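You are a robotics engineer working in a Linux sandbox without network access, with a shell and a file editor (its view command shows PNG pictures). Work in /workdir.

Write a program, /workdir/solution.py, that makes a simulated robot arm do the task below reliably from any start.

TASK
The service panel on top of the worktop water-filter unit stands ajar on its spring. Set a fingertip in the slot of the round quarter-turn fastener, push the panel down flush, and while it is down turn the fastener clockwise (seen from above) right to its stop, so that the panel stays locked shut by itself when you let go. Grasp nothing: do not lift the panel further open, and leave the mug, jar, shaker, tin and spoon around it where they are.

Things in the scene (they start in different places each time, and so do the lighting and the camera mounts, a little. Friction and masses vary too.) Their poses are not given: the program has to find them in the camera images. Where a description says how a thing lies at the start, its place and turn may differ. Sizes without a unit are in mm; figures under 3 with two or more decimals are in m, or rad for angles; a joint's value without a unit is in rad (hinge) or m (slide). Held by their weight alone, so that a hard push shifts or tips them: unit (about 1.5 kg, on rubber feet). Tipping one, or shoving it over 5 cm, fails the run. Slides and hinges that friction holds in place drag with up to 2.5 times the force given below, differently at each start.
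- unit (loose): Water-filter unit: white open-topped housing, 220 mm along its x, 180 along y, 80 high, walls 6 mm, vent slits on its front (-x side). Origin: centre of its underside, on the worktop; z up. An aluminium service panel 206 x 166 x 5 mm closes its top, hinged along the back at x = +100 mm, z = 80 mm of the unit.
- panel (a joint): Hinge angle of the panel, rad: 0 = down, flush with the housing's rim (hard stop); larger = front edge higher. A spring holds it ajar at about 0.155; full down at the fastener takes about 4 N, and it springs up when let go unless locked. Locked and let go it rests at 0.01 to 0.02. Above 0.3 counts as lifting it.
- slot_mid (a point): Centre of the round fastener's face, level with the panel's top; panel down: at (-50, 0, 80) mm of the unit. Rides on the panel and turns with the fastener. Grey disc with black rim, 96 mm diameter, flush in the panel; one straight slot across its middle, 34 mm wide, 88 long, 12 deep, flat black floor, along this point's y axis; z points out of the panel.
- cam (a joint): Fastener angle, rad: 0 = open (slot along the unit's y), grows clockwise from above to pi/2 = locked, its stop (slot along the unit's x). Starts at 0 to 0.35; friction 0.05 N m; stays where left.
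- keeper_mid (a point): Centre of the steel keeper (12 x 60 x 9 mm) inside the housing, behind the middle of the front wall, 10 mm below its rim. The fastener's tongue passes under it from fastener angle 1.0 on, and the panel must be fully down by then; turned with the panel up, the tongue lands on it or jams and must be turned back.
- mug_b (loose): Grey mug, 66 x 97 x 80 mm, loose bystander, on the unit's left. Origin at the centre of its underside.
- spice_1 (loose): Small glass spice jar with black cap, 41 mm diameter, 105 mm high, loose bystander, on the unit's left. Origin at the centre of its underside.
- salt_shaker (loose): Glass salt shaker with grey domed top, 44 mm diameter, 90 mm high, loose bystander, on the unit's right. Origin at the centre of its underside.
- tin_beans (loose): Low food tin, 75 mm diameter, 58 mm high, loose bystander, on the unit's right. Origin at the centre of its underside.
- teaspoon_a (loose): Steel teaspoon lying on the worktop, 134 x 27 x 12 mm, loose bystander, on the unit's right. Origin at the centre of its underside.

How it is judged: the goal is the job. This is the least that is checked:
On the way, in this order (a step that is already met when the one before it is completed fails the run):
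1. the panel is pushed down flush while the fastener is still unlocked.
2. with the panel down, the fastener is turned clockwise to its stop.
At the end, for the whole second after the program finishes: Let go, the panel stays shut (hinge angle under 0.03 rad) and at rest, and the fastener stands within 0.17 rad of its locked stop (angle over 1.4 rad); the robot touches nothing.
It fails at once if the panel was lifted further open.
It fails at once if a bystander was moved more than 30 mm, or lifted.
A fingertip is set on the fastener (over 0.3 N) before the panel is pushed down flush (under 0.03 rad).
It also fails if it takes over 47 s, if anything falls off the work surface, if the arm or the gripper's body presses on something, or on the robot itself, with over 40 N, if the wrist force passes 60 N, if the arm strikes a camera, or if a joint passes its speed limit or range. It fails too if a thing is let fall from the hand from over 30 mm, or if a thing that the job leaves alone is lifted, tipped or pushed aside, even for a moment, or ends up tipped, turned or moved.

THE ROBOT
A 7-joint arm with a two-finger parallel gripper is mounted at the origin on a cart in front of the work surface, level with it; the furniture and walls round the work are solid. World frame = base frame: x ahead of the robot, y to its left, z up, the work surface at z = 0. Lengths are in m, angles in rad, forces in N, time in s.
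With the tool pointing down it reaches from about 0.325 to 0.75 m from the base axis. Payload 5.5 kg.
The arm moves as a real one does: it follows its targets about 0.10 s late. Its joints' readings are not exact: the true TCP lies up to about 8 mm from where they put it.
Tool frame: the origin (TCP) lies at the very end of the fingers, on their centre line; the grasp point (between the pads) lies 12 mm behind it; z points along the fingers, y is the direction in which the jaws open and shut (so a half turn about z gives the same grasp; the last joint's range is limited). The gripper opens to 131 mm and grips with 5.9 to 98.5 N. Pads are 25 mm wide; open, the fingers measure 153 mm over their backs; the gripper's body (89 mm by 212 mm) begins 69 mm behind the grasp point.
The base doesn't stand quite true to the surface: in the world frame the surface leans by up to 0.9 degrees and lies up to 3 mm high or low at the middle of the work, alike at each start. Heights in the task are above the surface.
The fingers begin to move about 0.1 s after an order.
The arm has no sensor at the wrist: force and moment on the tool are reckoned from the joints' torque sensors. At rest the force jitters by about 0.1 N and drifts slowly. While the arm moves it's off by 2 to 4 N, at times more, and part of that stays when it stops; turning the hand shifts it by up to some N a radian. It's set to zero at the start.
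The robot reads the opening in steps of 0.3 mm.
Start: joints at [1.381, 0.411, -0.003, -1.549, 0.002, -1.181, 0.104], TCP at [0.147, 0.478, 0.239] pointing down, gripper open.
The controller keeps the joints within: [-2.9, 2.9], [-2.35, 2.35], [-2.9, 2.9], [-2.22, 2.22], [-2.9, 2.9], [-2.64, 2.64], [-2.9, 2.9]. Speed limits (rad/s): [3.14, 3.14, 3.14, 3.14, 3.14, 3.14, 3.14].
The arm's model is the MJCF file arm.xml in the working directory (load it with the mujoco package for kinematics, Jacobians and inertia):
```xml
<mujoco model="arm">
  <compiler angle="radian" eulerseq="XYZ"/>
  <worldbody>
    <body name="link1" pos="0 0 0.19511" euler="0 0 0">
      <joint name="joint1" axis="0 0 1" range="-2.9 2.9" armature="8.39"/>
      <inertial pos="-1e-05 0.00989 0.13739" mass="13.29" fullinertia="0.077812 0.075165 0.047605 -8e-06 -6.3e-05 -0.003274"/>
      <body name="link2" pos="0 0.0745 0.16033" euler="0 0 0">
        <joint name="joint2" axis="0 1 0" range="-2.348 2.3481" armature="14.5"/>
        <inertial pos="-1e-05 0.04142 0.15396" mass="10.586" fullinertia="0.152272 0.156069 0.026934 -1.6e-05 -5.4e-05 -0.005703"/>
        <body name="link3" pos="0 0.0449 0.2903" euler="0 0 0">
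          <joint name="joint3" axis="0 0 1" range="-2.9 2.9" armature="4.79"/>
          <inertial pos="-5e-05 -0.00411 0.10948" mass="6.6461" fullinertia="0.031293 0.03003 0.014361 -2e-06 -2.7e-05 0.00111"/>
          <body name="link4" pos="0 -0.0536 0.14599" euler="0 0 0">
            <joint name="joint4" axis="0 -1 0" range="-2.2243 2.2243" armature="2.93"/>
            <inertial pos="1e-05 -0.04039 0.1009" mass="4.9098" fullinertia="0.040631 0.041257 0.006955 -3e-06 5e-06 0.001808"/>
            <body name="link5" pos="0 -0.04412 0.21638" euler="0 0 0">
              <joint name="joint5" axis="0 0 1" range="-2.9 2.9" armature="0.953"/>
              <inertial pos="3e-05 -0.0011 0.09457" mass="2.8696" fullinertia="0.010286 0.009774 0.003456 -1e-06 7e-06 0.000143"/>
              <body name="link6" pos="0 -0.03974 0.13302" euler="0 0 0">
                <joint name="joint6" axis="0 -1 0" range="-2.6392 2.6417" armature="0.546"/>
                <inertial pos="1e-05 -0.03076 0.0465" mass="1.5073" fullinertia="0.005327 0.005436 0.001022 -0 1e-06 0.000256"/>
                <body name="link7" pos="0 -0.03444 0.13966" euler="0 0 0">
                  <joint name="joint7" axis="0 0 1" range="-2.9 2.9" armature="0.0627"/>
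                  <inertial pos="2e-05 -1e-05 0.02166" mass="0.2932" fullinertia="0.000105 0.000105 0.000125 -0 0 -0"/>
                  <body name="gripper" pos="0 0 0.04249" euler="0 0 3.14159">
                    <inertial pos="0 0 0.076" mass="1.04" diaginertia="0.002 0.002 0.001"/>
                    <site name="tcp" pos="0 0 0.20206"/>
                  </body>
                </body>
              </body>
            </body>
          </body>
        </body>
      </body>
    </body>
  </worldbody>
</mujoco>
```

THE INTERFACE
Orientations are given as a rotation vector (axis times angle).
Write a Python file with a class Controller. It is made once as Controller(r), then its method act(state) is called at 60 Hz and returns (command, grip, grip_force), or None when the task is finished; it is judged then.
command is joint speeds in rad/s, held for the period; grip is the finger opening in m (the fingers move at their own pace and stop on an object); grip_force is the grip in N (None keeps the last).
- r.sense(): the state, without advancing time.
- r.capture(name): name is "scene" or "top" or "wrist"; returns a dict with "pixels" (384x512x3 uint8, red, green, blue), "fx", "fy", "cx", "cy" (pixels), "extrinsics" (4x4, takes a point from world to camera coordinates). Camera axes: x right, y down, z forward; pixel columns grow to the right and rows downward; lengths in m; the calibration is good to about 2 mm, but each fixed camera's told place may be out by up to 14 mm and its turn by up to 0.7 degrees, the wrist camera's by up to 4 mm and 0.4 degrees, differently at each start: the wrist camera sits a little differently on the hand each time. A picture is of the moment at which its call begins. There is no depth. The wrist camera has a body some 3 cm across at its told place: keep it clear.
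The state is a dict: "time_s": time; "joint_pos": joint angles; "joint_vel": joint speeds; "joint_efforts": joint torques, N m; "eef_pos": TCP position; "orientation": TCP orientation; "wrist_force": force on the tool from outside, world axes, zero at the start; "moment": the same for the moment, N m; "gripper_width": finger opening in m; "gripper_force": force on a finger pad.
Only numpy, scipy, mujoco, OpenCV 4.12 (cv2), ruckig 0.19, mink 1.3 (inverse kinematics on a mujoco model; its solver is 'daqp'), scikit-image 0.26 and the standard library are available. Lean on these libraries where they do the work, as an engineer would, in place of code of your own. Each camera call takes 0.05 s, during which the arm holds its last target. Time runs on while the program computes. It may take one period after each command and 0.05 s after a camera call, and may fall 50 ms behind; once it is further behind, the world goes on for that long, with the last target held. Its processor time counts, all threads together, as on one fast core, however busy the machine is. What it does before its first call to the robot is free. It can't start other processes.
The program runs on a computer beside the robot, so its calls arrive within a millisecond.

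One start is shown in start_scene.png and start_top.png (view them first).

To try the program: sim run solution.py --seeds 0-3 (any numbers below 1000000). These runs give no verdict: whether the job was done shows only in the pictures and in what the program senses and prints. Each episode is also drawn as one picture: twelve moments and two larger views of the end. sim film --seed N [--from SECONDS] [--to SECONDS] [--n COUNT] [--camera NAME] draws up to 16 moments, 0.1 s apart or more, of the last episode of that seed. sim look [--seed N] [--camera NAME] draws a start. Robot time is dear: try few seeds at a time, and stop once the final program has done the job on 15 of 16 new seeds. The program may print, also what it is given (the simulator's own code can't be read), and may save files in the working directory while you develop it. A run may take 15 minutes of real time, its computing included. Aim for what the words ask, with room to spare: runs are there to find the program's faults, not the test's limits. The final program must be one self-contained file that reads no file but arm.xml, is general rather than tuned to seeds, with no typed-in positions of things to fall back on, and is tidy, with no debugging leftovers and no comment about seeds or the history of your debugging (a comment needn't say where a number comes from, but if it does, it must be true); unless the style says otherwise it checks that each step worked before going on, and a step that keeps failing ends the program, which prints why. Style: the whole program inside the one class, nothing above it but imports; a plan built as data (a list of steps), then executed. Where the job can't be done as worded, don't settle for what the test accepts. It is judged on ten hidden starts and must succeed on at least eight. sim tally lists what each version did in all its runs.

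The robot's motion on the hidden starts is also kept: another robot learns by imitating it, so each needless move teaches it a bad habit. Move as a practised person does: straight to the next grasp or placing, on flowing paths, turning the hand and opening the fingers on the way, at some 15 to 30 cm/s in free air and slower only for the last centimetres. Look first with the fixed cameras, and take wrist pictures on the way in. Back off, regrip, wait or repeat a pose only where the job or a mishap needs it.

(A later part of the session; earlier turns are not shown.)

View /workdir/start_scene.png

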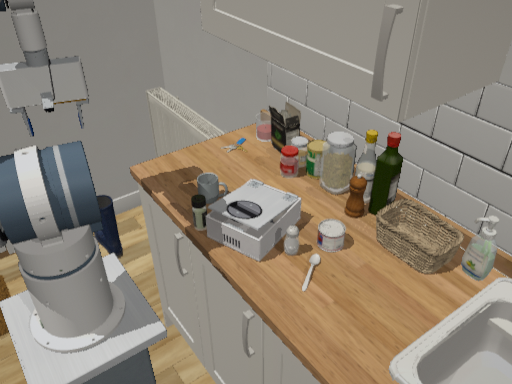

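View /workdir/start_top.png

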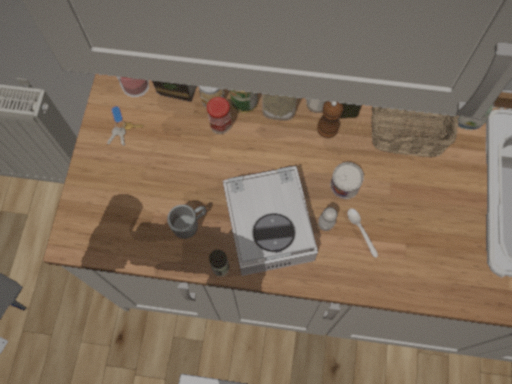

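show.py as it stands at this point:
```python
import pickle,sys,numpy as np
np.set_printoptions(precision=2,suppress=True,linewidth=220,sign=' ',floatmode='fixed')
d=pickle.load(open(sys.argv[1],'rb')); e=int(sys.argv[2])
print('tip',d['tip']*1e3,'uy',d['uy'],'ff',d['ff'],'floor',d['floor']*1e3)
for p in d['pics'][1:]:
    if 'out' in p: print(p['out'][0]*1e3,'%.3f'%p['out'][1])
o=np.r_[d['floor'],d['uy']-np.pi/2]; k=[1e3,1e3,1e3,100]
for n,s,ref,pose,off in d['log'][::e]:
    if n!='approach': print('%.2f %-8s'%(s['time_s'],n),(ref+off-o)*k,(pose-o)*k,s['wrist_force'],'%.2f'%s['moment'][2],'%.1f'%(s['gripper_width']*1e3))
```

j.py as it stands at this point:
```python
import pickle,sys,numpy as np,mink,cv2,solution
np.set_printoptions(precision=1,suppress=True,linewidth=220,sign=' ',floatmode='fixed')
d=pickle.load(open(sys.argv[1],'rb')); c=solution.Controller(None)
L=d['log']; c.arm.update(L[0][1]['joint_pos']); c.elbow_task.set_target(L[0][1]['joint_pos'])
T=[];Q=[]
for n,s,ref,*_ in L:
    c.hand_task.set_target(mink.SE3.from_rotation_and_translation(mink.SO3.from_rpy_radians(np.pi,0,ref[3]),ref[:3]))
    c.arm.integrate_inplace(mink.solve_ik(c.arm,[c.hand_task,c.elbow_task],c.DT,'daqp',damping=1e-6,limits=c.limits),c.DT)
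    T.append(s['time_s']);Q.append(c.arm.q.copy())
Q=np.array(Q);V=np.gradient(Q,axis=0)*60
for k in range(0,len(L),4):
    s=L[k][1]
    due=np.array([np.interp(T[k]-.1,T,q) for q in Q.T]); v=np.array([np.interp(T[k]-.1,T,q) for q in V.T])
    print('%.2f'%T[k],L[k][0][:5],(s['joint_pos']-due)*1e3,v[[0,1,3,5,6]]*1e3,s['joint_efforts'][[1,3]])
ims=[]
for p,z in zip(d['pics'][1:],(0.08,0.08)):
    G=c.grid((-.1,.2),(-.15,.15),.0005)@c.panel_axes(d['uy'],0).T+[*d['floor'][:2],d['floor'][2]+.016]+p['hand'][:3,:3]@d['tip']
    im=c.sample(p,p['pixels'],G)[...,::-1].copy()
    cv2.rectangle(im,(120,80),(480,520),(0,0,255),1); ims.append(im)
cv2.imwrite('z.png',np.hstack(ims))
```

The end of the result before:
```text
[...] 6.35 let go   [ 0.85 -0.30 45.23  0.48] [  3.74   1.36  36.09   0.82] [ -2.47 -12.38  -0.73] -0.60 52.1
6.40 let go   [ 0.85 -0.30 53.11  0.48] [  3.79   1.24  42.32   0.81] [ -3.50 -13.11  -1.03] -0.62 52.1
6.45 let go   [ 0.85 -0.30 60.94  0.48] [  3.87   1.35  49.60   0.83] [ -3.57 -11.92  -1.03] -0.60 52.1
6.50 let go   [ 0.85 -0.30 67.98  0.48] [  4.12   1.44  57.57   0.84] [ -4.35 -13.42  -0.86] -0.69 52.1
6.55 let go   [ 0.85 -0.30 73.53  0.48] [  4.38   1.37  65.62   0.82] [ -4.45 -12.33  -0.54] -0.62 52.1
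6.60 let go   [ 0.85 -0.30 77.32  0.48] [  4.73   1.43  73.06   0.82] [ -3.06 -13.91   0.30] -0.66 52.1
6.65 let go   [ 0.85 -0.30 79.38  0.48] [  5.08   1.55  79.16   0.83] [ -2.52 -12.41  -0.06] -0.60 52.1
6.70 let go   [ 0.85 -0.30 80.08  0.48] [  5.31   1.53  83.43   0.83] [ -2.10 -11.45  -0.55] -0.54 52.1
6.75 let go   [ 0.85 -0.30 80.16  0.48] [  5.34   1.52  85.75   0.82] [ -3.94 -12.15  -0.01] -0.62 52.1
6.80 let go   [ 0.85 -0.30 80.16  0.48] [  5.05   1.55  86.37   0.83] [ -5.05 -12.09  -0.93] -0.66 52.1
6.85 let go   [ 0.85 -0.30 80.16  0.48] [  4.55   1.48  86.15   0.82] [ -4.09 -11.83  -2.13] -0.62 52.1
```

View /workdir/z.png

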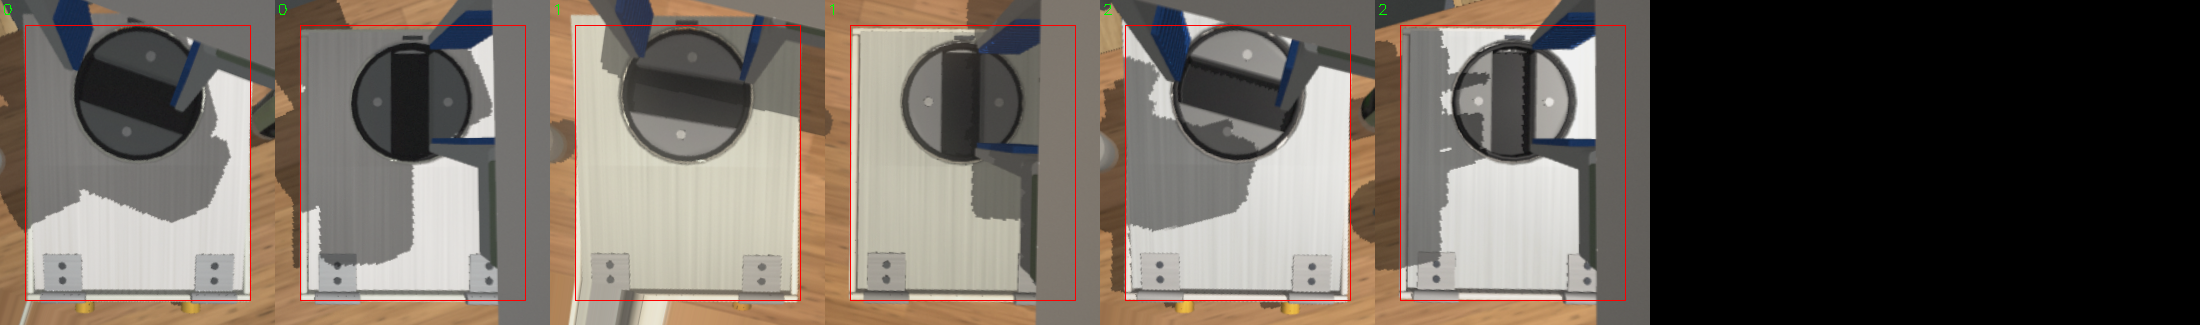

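```bash
cd /workdir; f=$(grep -o 'data/run.*pkl' o.txt|sed -n 2p); python show.py $f 4; python j.py $f | sed -n '26,200p' | awk 'NR%2'
```

```text
tip [-2.30 -3.77 -2.53] uy 0.22916530279978042 ff -0.12452130518422154 floor [ 492.02  178.41   62.46]
[ 493.77  178.81   97.61] 0.069
[ 493.15  179.43   78.31] -1.356
2.30 line up  [ -5.87  10.37 102.32 134.19] [ -3.41  10.52 107.59 134.03] [-4.85  2.37 -0.19] -0.01 52.1
2.37 line up  [ -5.26   9.72  96.03 134.80] [ -2.18  11.00 104.88 133.86] [-4.67  1.11 -0.05] -0.04 52.1
2.43 line up  [ -3.95   7.81  88.04 136.13] [ -1.78  10.81 100.04 133.91] [-5.03  1.10  1.30] -0.02 52.1
2.50 line up  [ -2.59   5.44  79.60 137.52] [ -3.06  10.69  91.81 135.38] [-6.12  2.10 -0.74] -0.04 52.1
2.57 line up  [ -1.23   3.07  71.17 138.91] [ -3.28   8.07  82.64 136.78] [-3.95  0.41 -0.32] -0.07 52.1
2.63 line up  [   0.10    1.04   63.05  140.26] [ -2.52   4.60  73.52 138.09] [-5.62  1.50  0.45] 0.01 52.1
2.70 line up  [   0.83    0.25   56.54  140.99] [ -1.08   1.18  65.16 139.33] [-5.12  1.85 -0.34] 0.05 52.1
2.77 line up  [   0.88    0.20   51.13  141.04] [  0.29  -1.77  57.97 140.12] [-4.91  0.29  0.12] -0.02 52.1
2.83 line up  [   0.88    0.20   45.41  141.04] [  0.92  -2.46  52.36 140.57] [-5.13  1.06 -0.20] 0.03 52.1
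2.90 line up  [   0.88    0.20   39.88  141.04] [  1.51  -1.64  47.67 140.90] [-6.15  1.81 -0.19] 0.01 52.1
2.97 press    [   0.88    0.20   35.16  141.04] [  1.93  -1.74  42.71 140.93] [-4.94  0.76  1.07] -0.03 52.1
3.03 press    [   0.88    0.20   30.49  141.04] [  1.66  -1.87  37.65 140.94] [-3.01  1.28  0.22] 0.07 52.1
3.10 press    [   0.88    0.20   25.82  141.04] [  1.62  -1.68  32.91 140.97] [-5.63  1.31 -0.44] -0.01 52.1
3.17 press    [   0.88    0.20   21.25  141.04] [  1.68  -1.91  28.33 140.92] [-5.08  0.52  1.11] -0.06 52.1
3.23 press    [   0.88    0.20   17.25  141.04] [  1.46  -1.85  23.63 140.96] [-4.72  0.34  1.14] -0.05 52.1
3.30 press    [   0.88    0.20   13.97  141.04] [  1.42  -1.94  19.23 140.93] [-6.41  0.21  2.37] -0.14 52.1
3.37 press    [   0.88    0.20   11.42  141.04] [  1.44  -1.90  15.49 140.96] [-5.95  2.40  3.07] 0.08 52.1
3.43 press    [   0.88    0.20    9.62  141.04] [  1.52  -1.86  12.57 140.98] [-4.45  0.69  3.38] 0.01 52.1
3.50 press    [   0.88    0.20    8.63  141.04] [  1.64  -1.80  10.46 141.03] [-2.85 -0.09  1.76] 0.02 52.1
3.57 press    [   0.88    0.20    8.10  141.04] [  1.72  -1.76   9.11 141.08] [-2.28 -0.70  2.96] 0.07 51.8
3.63 press    [   0.88    0.20    7.56  141.04] [  1.77  -1.73   8.47 141.09] [-2.31 -1.65  2.87] 0.03 51.8
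3.70 press    [   0.88    0.20    7.03  141.04] [  1.80  -1.70   8.07 141.11] [-2.89 -2.13  2.53] 0.03 51.8
3.77 press    [   0.88    0.20    6.50  141.04] [  1.84  -1.68   7.62 141.11] [-3.13 -1.10  2.17] 0.11 51.8
3.83 press    [   0.88    0.20    5.96  141.04] [  1.88  -1.64   7.07 141.12] [-3.32 -1.54  2.32] 0.07 51.8
3.90 press    [   0.88    0.20    5.43  141.04] [  1.89  -1.56   6.52 141.14] [-3.84 -2.31  7.75] 0.02 51.8
3.97 turn     [   0.88    0.20    5.02  140.96] [  1.94  -1.58   6.39 141.16] [-5.23 -2.45 12.99] 0.07 51.8
4.03 turn     [   0.88    0.20    5.00  139.98] [  1.95  -1.58   6.28 141.17] [-7.18 -2.53 17.68] 0.06 51.8
4.10 turn     [   0.88    0.20    5.00  136.96] [  1.95  -1.58   6.24 140.93] [-7.26 -2.61 18.50] 0.18 51.8
4.17 turn     [   0.88    0.20    5.00  131.29] [  1.90  -1.58   6.25 138.81] [-7.62 -3.31 19.90] 0.12 51.8
4.23 turn     [   0.88    0.20    5.00  123.34] [  1.83  -1.61   6.23 134.50] [-7.51 -4.13 19.34] 0.07 51.8
4.30 turn     [   0.88    0.20    5.00  114.21] [  1.71  -1.63   6.22 127.91] [-8.99 -3.56 21.18] 0.07 51.8
4.37 turn     [   0.88    0.20    5.00  104.88] [  1.57  -1.64   6.21 119.69] [-10.45  -3.65  21.59] 0.00 51.8
4.43 turn     [  0.88   0.20   5.01  95.54] [  1.43  -1.65   6.20 110.72] [-10.99  -3.70  21.78] -0.03 51.8
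4.50 turn     [  0.88   0.20   5.06  86.21] [  1.26  -1.63   6.19 101.50] [-11.26  -4.00  24.65] -0.06 51.8
4.57 turn     [  0.88   0.20   5.22  76.88] [ 1.14 -1.62  6.18 92.21] [-12.19  -2.29  24.47] 0.00 51.8
4.63 turn     [  0.88   0.20   5.45  67.54] [ 1.03 -1.60  6.18 82.89] [-14.48  -2.23  26.21] -0.14 51.8
4.70 turn     [  0.88   0.20   5.72  58.21] [ 0.89 -1.55  6.18 73.57] [-15.89  -1.38  26.30] -0.16 51.8
4.77 turn     [  0.88   0.20   5.98  48.88] [ 0.77 -1.50  6.17 64.24] [-16.99   0.03  28.83] -0.17 51.8
4.83 turn     [  0.88   0.20   6.25  39.54] [ 0.63 -1.42  6.17 54.92] [-17.65   0.06  29.96] -0.20 51.8
4.90 turn     [  0.88   0.20   6.52  30.33] [ 0.50 -1.34  6.16 45.60] [-19.29   2.14  29.35] -0.27 51.8
4.97 turn     [  0.88   0.20   6.78  21.88] [ 0.33 -1.20  6.17 36.38] [-17.96   0.98  29.00] -0.30 51.8
5.03 turn     [  0.88   0.20   7.05  14.37] [ 0.21 -1.07  6.18 27.62] [-18.36   3.74  30.61] -0.33 51.8
5.10 turn     [ 0.88  0.20  7.32  7.81] [ 0.10 -0.95  6.19 19.65] [-16.46   5.71  30.16] -0.23 51.8
5.17 turn     [ 0.88  0.20  7.58  2.22] [ 0.00 -0.84  6.21 12.58] [-17.75   6.79  29.87] -0.40 51.8
5.23 turn     [ 0.88  0.20  7.85 -2.38] [-0.04 -0.75  6.22  6.45] [-17.20   8.70  28.54] -0.44 51.8
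5.30 turn     [ 0.88  0.20  8.12 -5.97] [-0.12 -0.67  6.22  1.29] [-17.57   7.16  28.68] -0.53 51.8
5.37 turn     [ 0.88  0.20  8.38 -8.50] [-0.21 -0.28  6.21 -2.75] [-17.62  10.72  29.30] -0.32 51.8
5.43 turn     [ 0.88  0.20  8.65 -9.85] [-0.28  0.55  6.22 -5.70] [-17.65  10.94  27.31] -0.29 51.8
5.50 turn     [  0.88   0.20   8.92 -10.44] [-0.20  0.95  6.21 -7.64] [-16.43  13.76  26.60] -0.19 51.8
5.57 turn     [  0.88   0.20   9.18 -10.98] [-0.16  1.17  6.24 -8.73] [-14.52  15.28  25.95] -0.12 51.8
5.63 turn     [  0.88   0.20   9.45 -11.51] [-0.16  1.32  6.25 -9.42] [-15.79  15.33  25.64] -0.26 51.8
5.70 turn     [  0.88   0.20   9.66 -12.04] [-0.14  1.41  6.26 -9.99] [-14.94  16.08  25.13] -0.24 51.8
5.77 turn     [  0.88   0.20   9.87 -12.58] [ -0.16   1.46   6.26 -10.45] [-13.90  15.86  25.10] -0.08 51.8
5.83 let go   [  0.88   0.20  10.06 -13.11] [ -0.16   1.46   6.28 -10.84] [-13.02  15.86  23.96] 0.12 51.8
5.90 let go   [  0.88   0.20  10.80 -13.26] [ -0.18   1.36   6.47 -11.38] [-10.69  15.07  14.34] -0.04 52.1
5.97 let go   [  0.88   0.20  12.96 -11.97] [ -0.00   0.14   8.72 -12.41] [-9.77  8.61  0.08] -0.78 52.1
6.03 let go   [ 0.88  0.20 15.44 -9.18] [  1.84   0.26  13.16 -12.15] [-4.77  5.72  1.58] -0.55 52.1
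6.10 let go   [ 0.88  0.20 17.92 -6.02] [ 2.60  1.56 16.80 -9.98] [-7.10  7.87 -2.26] -0.66 52.1
6.17 let go   [ 0.88  0.20 20.62 -3.67] [ 3.70  1.24 20.35 -7.35] [-6.72  4.99  0.79] -0.67 52.1
6.23 let go   [ 0.88  0.20 24.80 -2.89] [ 3.30  1.50 22.75 -4.78] [-6.42  7.40 -0.38] -0.59 52.1
6.30 let go   [ 0.88  0.20 30.07 -2.84] [ 2.86  1.38 25.92 -3.29] [-7.44  7.50 -1.58] -0.66 52.1
6.37 let go   [ 0.88  0.20 35.98 -2.84] [ 3.24  1.17 31.24 -2.78] [-5.87  5.06 -1.64] -0.52 52.1
6.43 let go   [ 0.88  0.20 43.98 -2.84] [ 4.15  2.04 38.00 -2.55] [-5.60  7.68 -1.60] -0.53 52.1
6.50 let go   [ 0.88  0.20 53.84 -2.84] [ 4.45  1.93 45.62 -2.54] [-5.57  5.49 -0.37] -0.51 52.1
6.57 let go   [ 0.88  0.20 63.80 -2.84] [ 4.44  1.96 54.91 -2.53] [-5.65  6.60 -1.21] -0.51 52.1
6.63 let go   [ 0.88  0.20 72.10 -2.84] [ 4.78  2.24 65.33 -2.51] [-4.75  7.27  0.05] -0.45 52.1
6.70 let go   [ 0.88  0.20 77.45 -2.84] [ 5.22  2.22 75.19 -2.54] [-7.69  5.25  0.78] -0.68 52.1
6.77 let go   [ 0.88  0.20 79.77 -2.84] [ 5.58  2.54 82.81 -2.52] [-5.97  6.02  1.59] -0.54 52.1
6.83 let go   [ 0.88  0.20 80.16 -2.84] [ 5.74  2.54 87.07 -2.54] [-6.41  8.12  0.39] -0.60 52.1
6.90 let go   [ 0.88  0.20 80.16 -2.84] [ 5.49  2.06 88.09 -2.60] [-5.44  7.03 -0.68] -0.50 52.1
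6.97 check lock [ 0.88  0.20 80.16 -2.84] [ 4.95  1.48 87.73 -2.67] [-4.59  7.07 -0.03] -0.42 52.1
1.85 appro [-0.2 -0.6  0.2 -1.8 -0.3  4.4  0.0] [-544.1  256.2  311.8  -55.7  174.0] [-26.1  31.0]
1.98 appro [-1.0  0.5 -0.0 -1.5 -0.5  3.1  0.9] [-429.5  211.6  247.7  -36.0  288.6] [-40.0  27.8]
2.12 appro [-3.2  1.8 -0.2 -0.2 -0.6  1.4 -2.3] [-190.7  117.6   93.4   24.2  408.8] [-46.9  26.9]
2.30 line  [-2.3  2.3  0.6  8.2 -0.4 -4.9 -0.2] [  -0.8   94.1 -102.4  196.5    2.0] [-44.0  14.7]
2.43 line  [-2.0  3.8  0.1  8.7 -0.7 -0.9  2.9] [ -23.5  123.5  -99.5  223.0 -114.0] [-19.7   8.6]
2.57 line  [ 2.2  3.8  0.6  2.8 -0.5 -1.0  3.4] [ -78.8  174.8 -123.0  297.8 -287.5] [-33.1  12.5]
2.70 line  [-0.3  4.2 -0.2  1.0 -0.7 -1.1  2.7] [ -70.5  182.2  -98.4  280.6 -277.7] [-42.0  13.0]
2.83 line  [-2.6  3.2 -1.5  0.2 -0.9 -0.4  1.4] [ -0.8 114.1 -76.0 190.1  -4.2] [-45.4  11.9]
2.97 press [-2.3  0.3 -1.3  0.7 -0.9  0.1 -1.6] [ -0.0 122.3 -73.4 195.7  -0.5] [-38.0  10.7]
3.10 press [-2.1  0.2 -1.1  0.0 -1.0  0.3 -1.7] [ -0.0 105.2 -57.1 162.3  -0.4] [-40.6  11.4]
3.23 press [-2.1  0.1 -1.2 -0.0 -1.1 -0.3 -1.5] [ -0.0 106.6 -52.1 158.7  -0.4] [-41.6  10.7]
3.37 press [-2.2  0.4 -1.1 -0.0 -1.2 -0.2 -1.5] [ -0.0  77.5 -34.6 112.0  -0.3] [-45.5  10.4]
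3.50 press [-1.7  0.4 -1.4  0.1 -1.5  0.2 -1.7] [ -0.0  43.0 -18.0  61.0  -0.2] [-47.2   9.9]
3.63 press [-1.3  0.3 -1.7  0.0 -1.8  0.6 -1.8] [-0.0 12.8 -5.2 18.0 -0.1] [-44.3   9.2]
3.77 press [-0.9 -0.1 -1.8 -0.1 -2.0  0.7 -1.7] [-0.0 12.8 -5.2 18.0 -0.1] [-42.6   9.5]
3.90 press [-0.7  0.0 -1.8  0.0 -2.1  0.9 -1.6] [-0.0 12.9 -5.1 18.0 -0.1] [-41.8   9.0]
4.03 turn [-0.4 -1.1 -2.1  0.8 -2.2 -1.1 -1.9] [ 0.0 11.1 -4.4 15.5  7.4] [-37.5   7.8]
4.17 turn [-0.3 -1.3 -2.2  0.8 -2.3 -1.4 -0.6] [  0.0   0.0   0.0  -0.0 450.9] [-36.2   7.7]
4.30 turn [-0.3 -1.3 -2.2  0.7 -2.2 -1.7 -4.1] [   0.0    0.0    0.0   -0.0 1198.1] [-36.4   8.1]
4.43 turn [ -0.2  -1.4  -2.2   0.4  -2.0  -2.1 -12.2] [   0.0    0.0   -0.0    0.0 1400.0] [-37.3   9.0]
4.57 turn [  0.0  -1.5  -2.1   0.2  -1.9  -2.4 -13.7] [   0.0   -1.2    0.5   -1.7 1400.0] [-37.9   8.7]
4.70 turn [  0.2  -1.1  -2.1  -0.1  -1.7  -2.1 -13.8] [   0.0   -5.9    2.3   -8.3 1400.0] [-43.1   9.9]
4.83 turn [  0.5  -0.3  -2.0  -0.6  -1.6  -1.2 -13.8] [   0.0   -6.4    2.6   -9.0 1400.0] [-48.2  10.1]
4.97 turn [  0.8   0.5  -1.8  -0.9  -1.4  -0.7 -14.5] [  -0.0   -6.4    2.6   -9.0 1386.0] [-54.9  11.4]
5.10 turn [  1.1   1.3  -1.6  -1.1  -1.2  -0.2 -15.8] [  -0.0   -6.4    2.6   -9.0 1126.9] [-59.8  10.9]
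5.23 turn [  1.3   2.2  -1.4  -1.2  -1.1   0.6 -14.5] [ -0.0  -6.4   2.6  -9.0 838.4] [-66.3  12.4]
5.37 turn [  1.5   3.0  -1.0  -1.3  -0.6   1.4 -14.4] [ -0.0  -6.4   2.6  -9.0 538.8] [-71.8  13.5]
5.50 turn [  2.7   3.9  -0.4  -1.3  -0.3   3.0 -14.3] [ -0.0  -6.4   2.6  -9.0 201.3] [-78.5  14.8]
5.63 turn [ 3.1  4.7 -0.2 -1.4 -0.2  4.3 -9.9] [ 0.0 -6.4  2.6 -9.0 80.0] [-84.1  16.0]
5.77 turn [  3.2   5.6  -0.0  -1.6  -0.2   5.3 -10.0] [ 0.0 -5.0  2.1 -7.1 80.0] [-88.8  16.5]
5.90 let g [  3.1   5.8   0.1  -2.0  -0.6   5.9 -11.1] [ 0.0 -4.5  1.9 -6.4 80.0] [-111.3   24.7]
6.03 let g [ 1.6 -1.9 -1.4  0.7 -1.3 -0.1 -5.6] [  -0.0  -52.7   22.4  -75.1 -192.6] [-98.3  26.0]
6.17 let g [ 1.7 -5.1 -1.4  3.1 -1.3 -0.7 -0.8] [   0.0  -58.3   26.4  -84.7 -479.3] [-95.4  26.3]
6.30 let g [ 2.0 -4.9 -1.0  2.7 -1.0 -1.9  3.6] [   0.0  -97.6   47.2 -144.8 -112.0] [-112.6   29.6]
6.43 let g [ 2.1 -7.0 -1.1  4.9 -0.9 -2.8 -1.1] [   0.0 -132.0   71.5 -203.5    0.5] [-106.6   28.2]
6.57 let g [ 1.9 -8.5 -1.3  5.5 -0.8 -3.4 -1.7] [   0.0 -213.5  136.6 -350.1    0.8] [-106.0   29.8]
6.70 let g [ 1.9 -9.9 -1.5  5.5 -0.8 -1.3 -1.8] [   0.0 -169.1  131.2 -300.2    0.6] [-85.1  28.0]
6.83 let g [  2.0 -11.7  -1.5   6.2  -0.7  -1.5  -1.9] [  0.0 -44.4  38.1 -82.5   0.1] [-77.3  25.7]
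6.97 check [  0.6 -10.8  -1.4   6.0  -0.5  -3.6  -1.9] [ 0.0  0.0  0.0 -0.0 -0.0] [-81.6  27.8]
```

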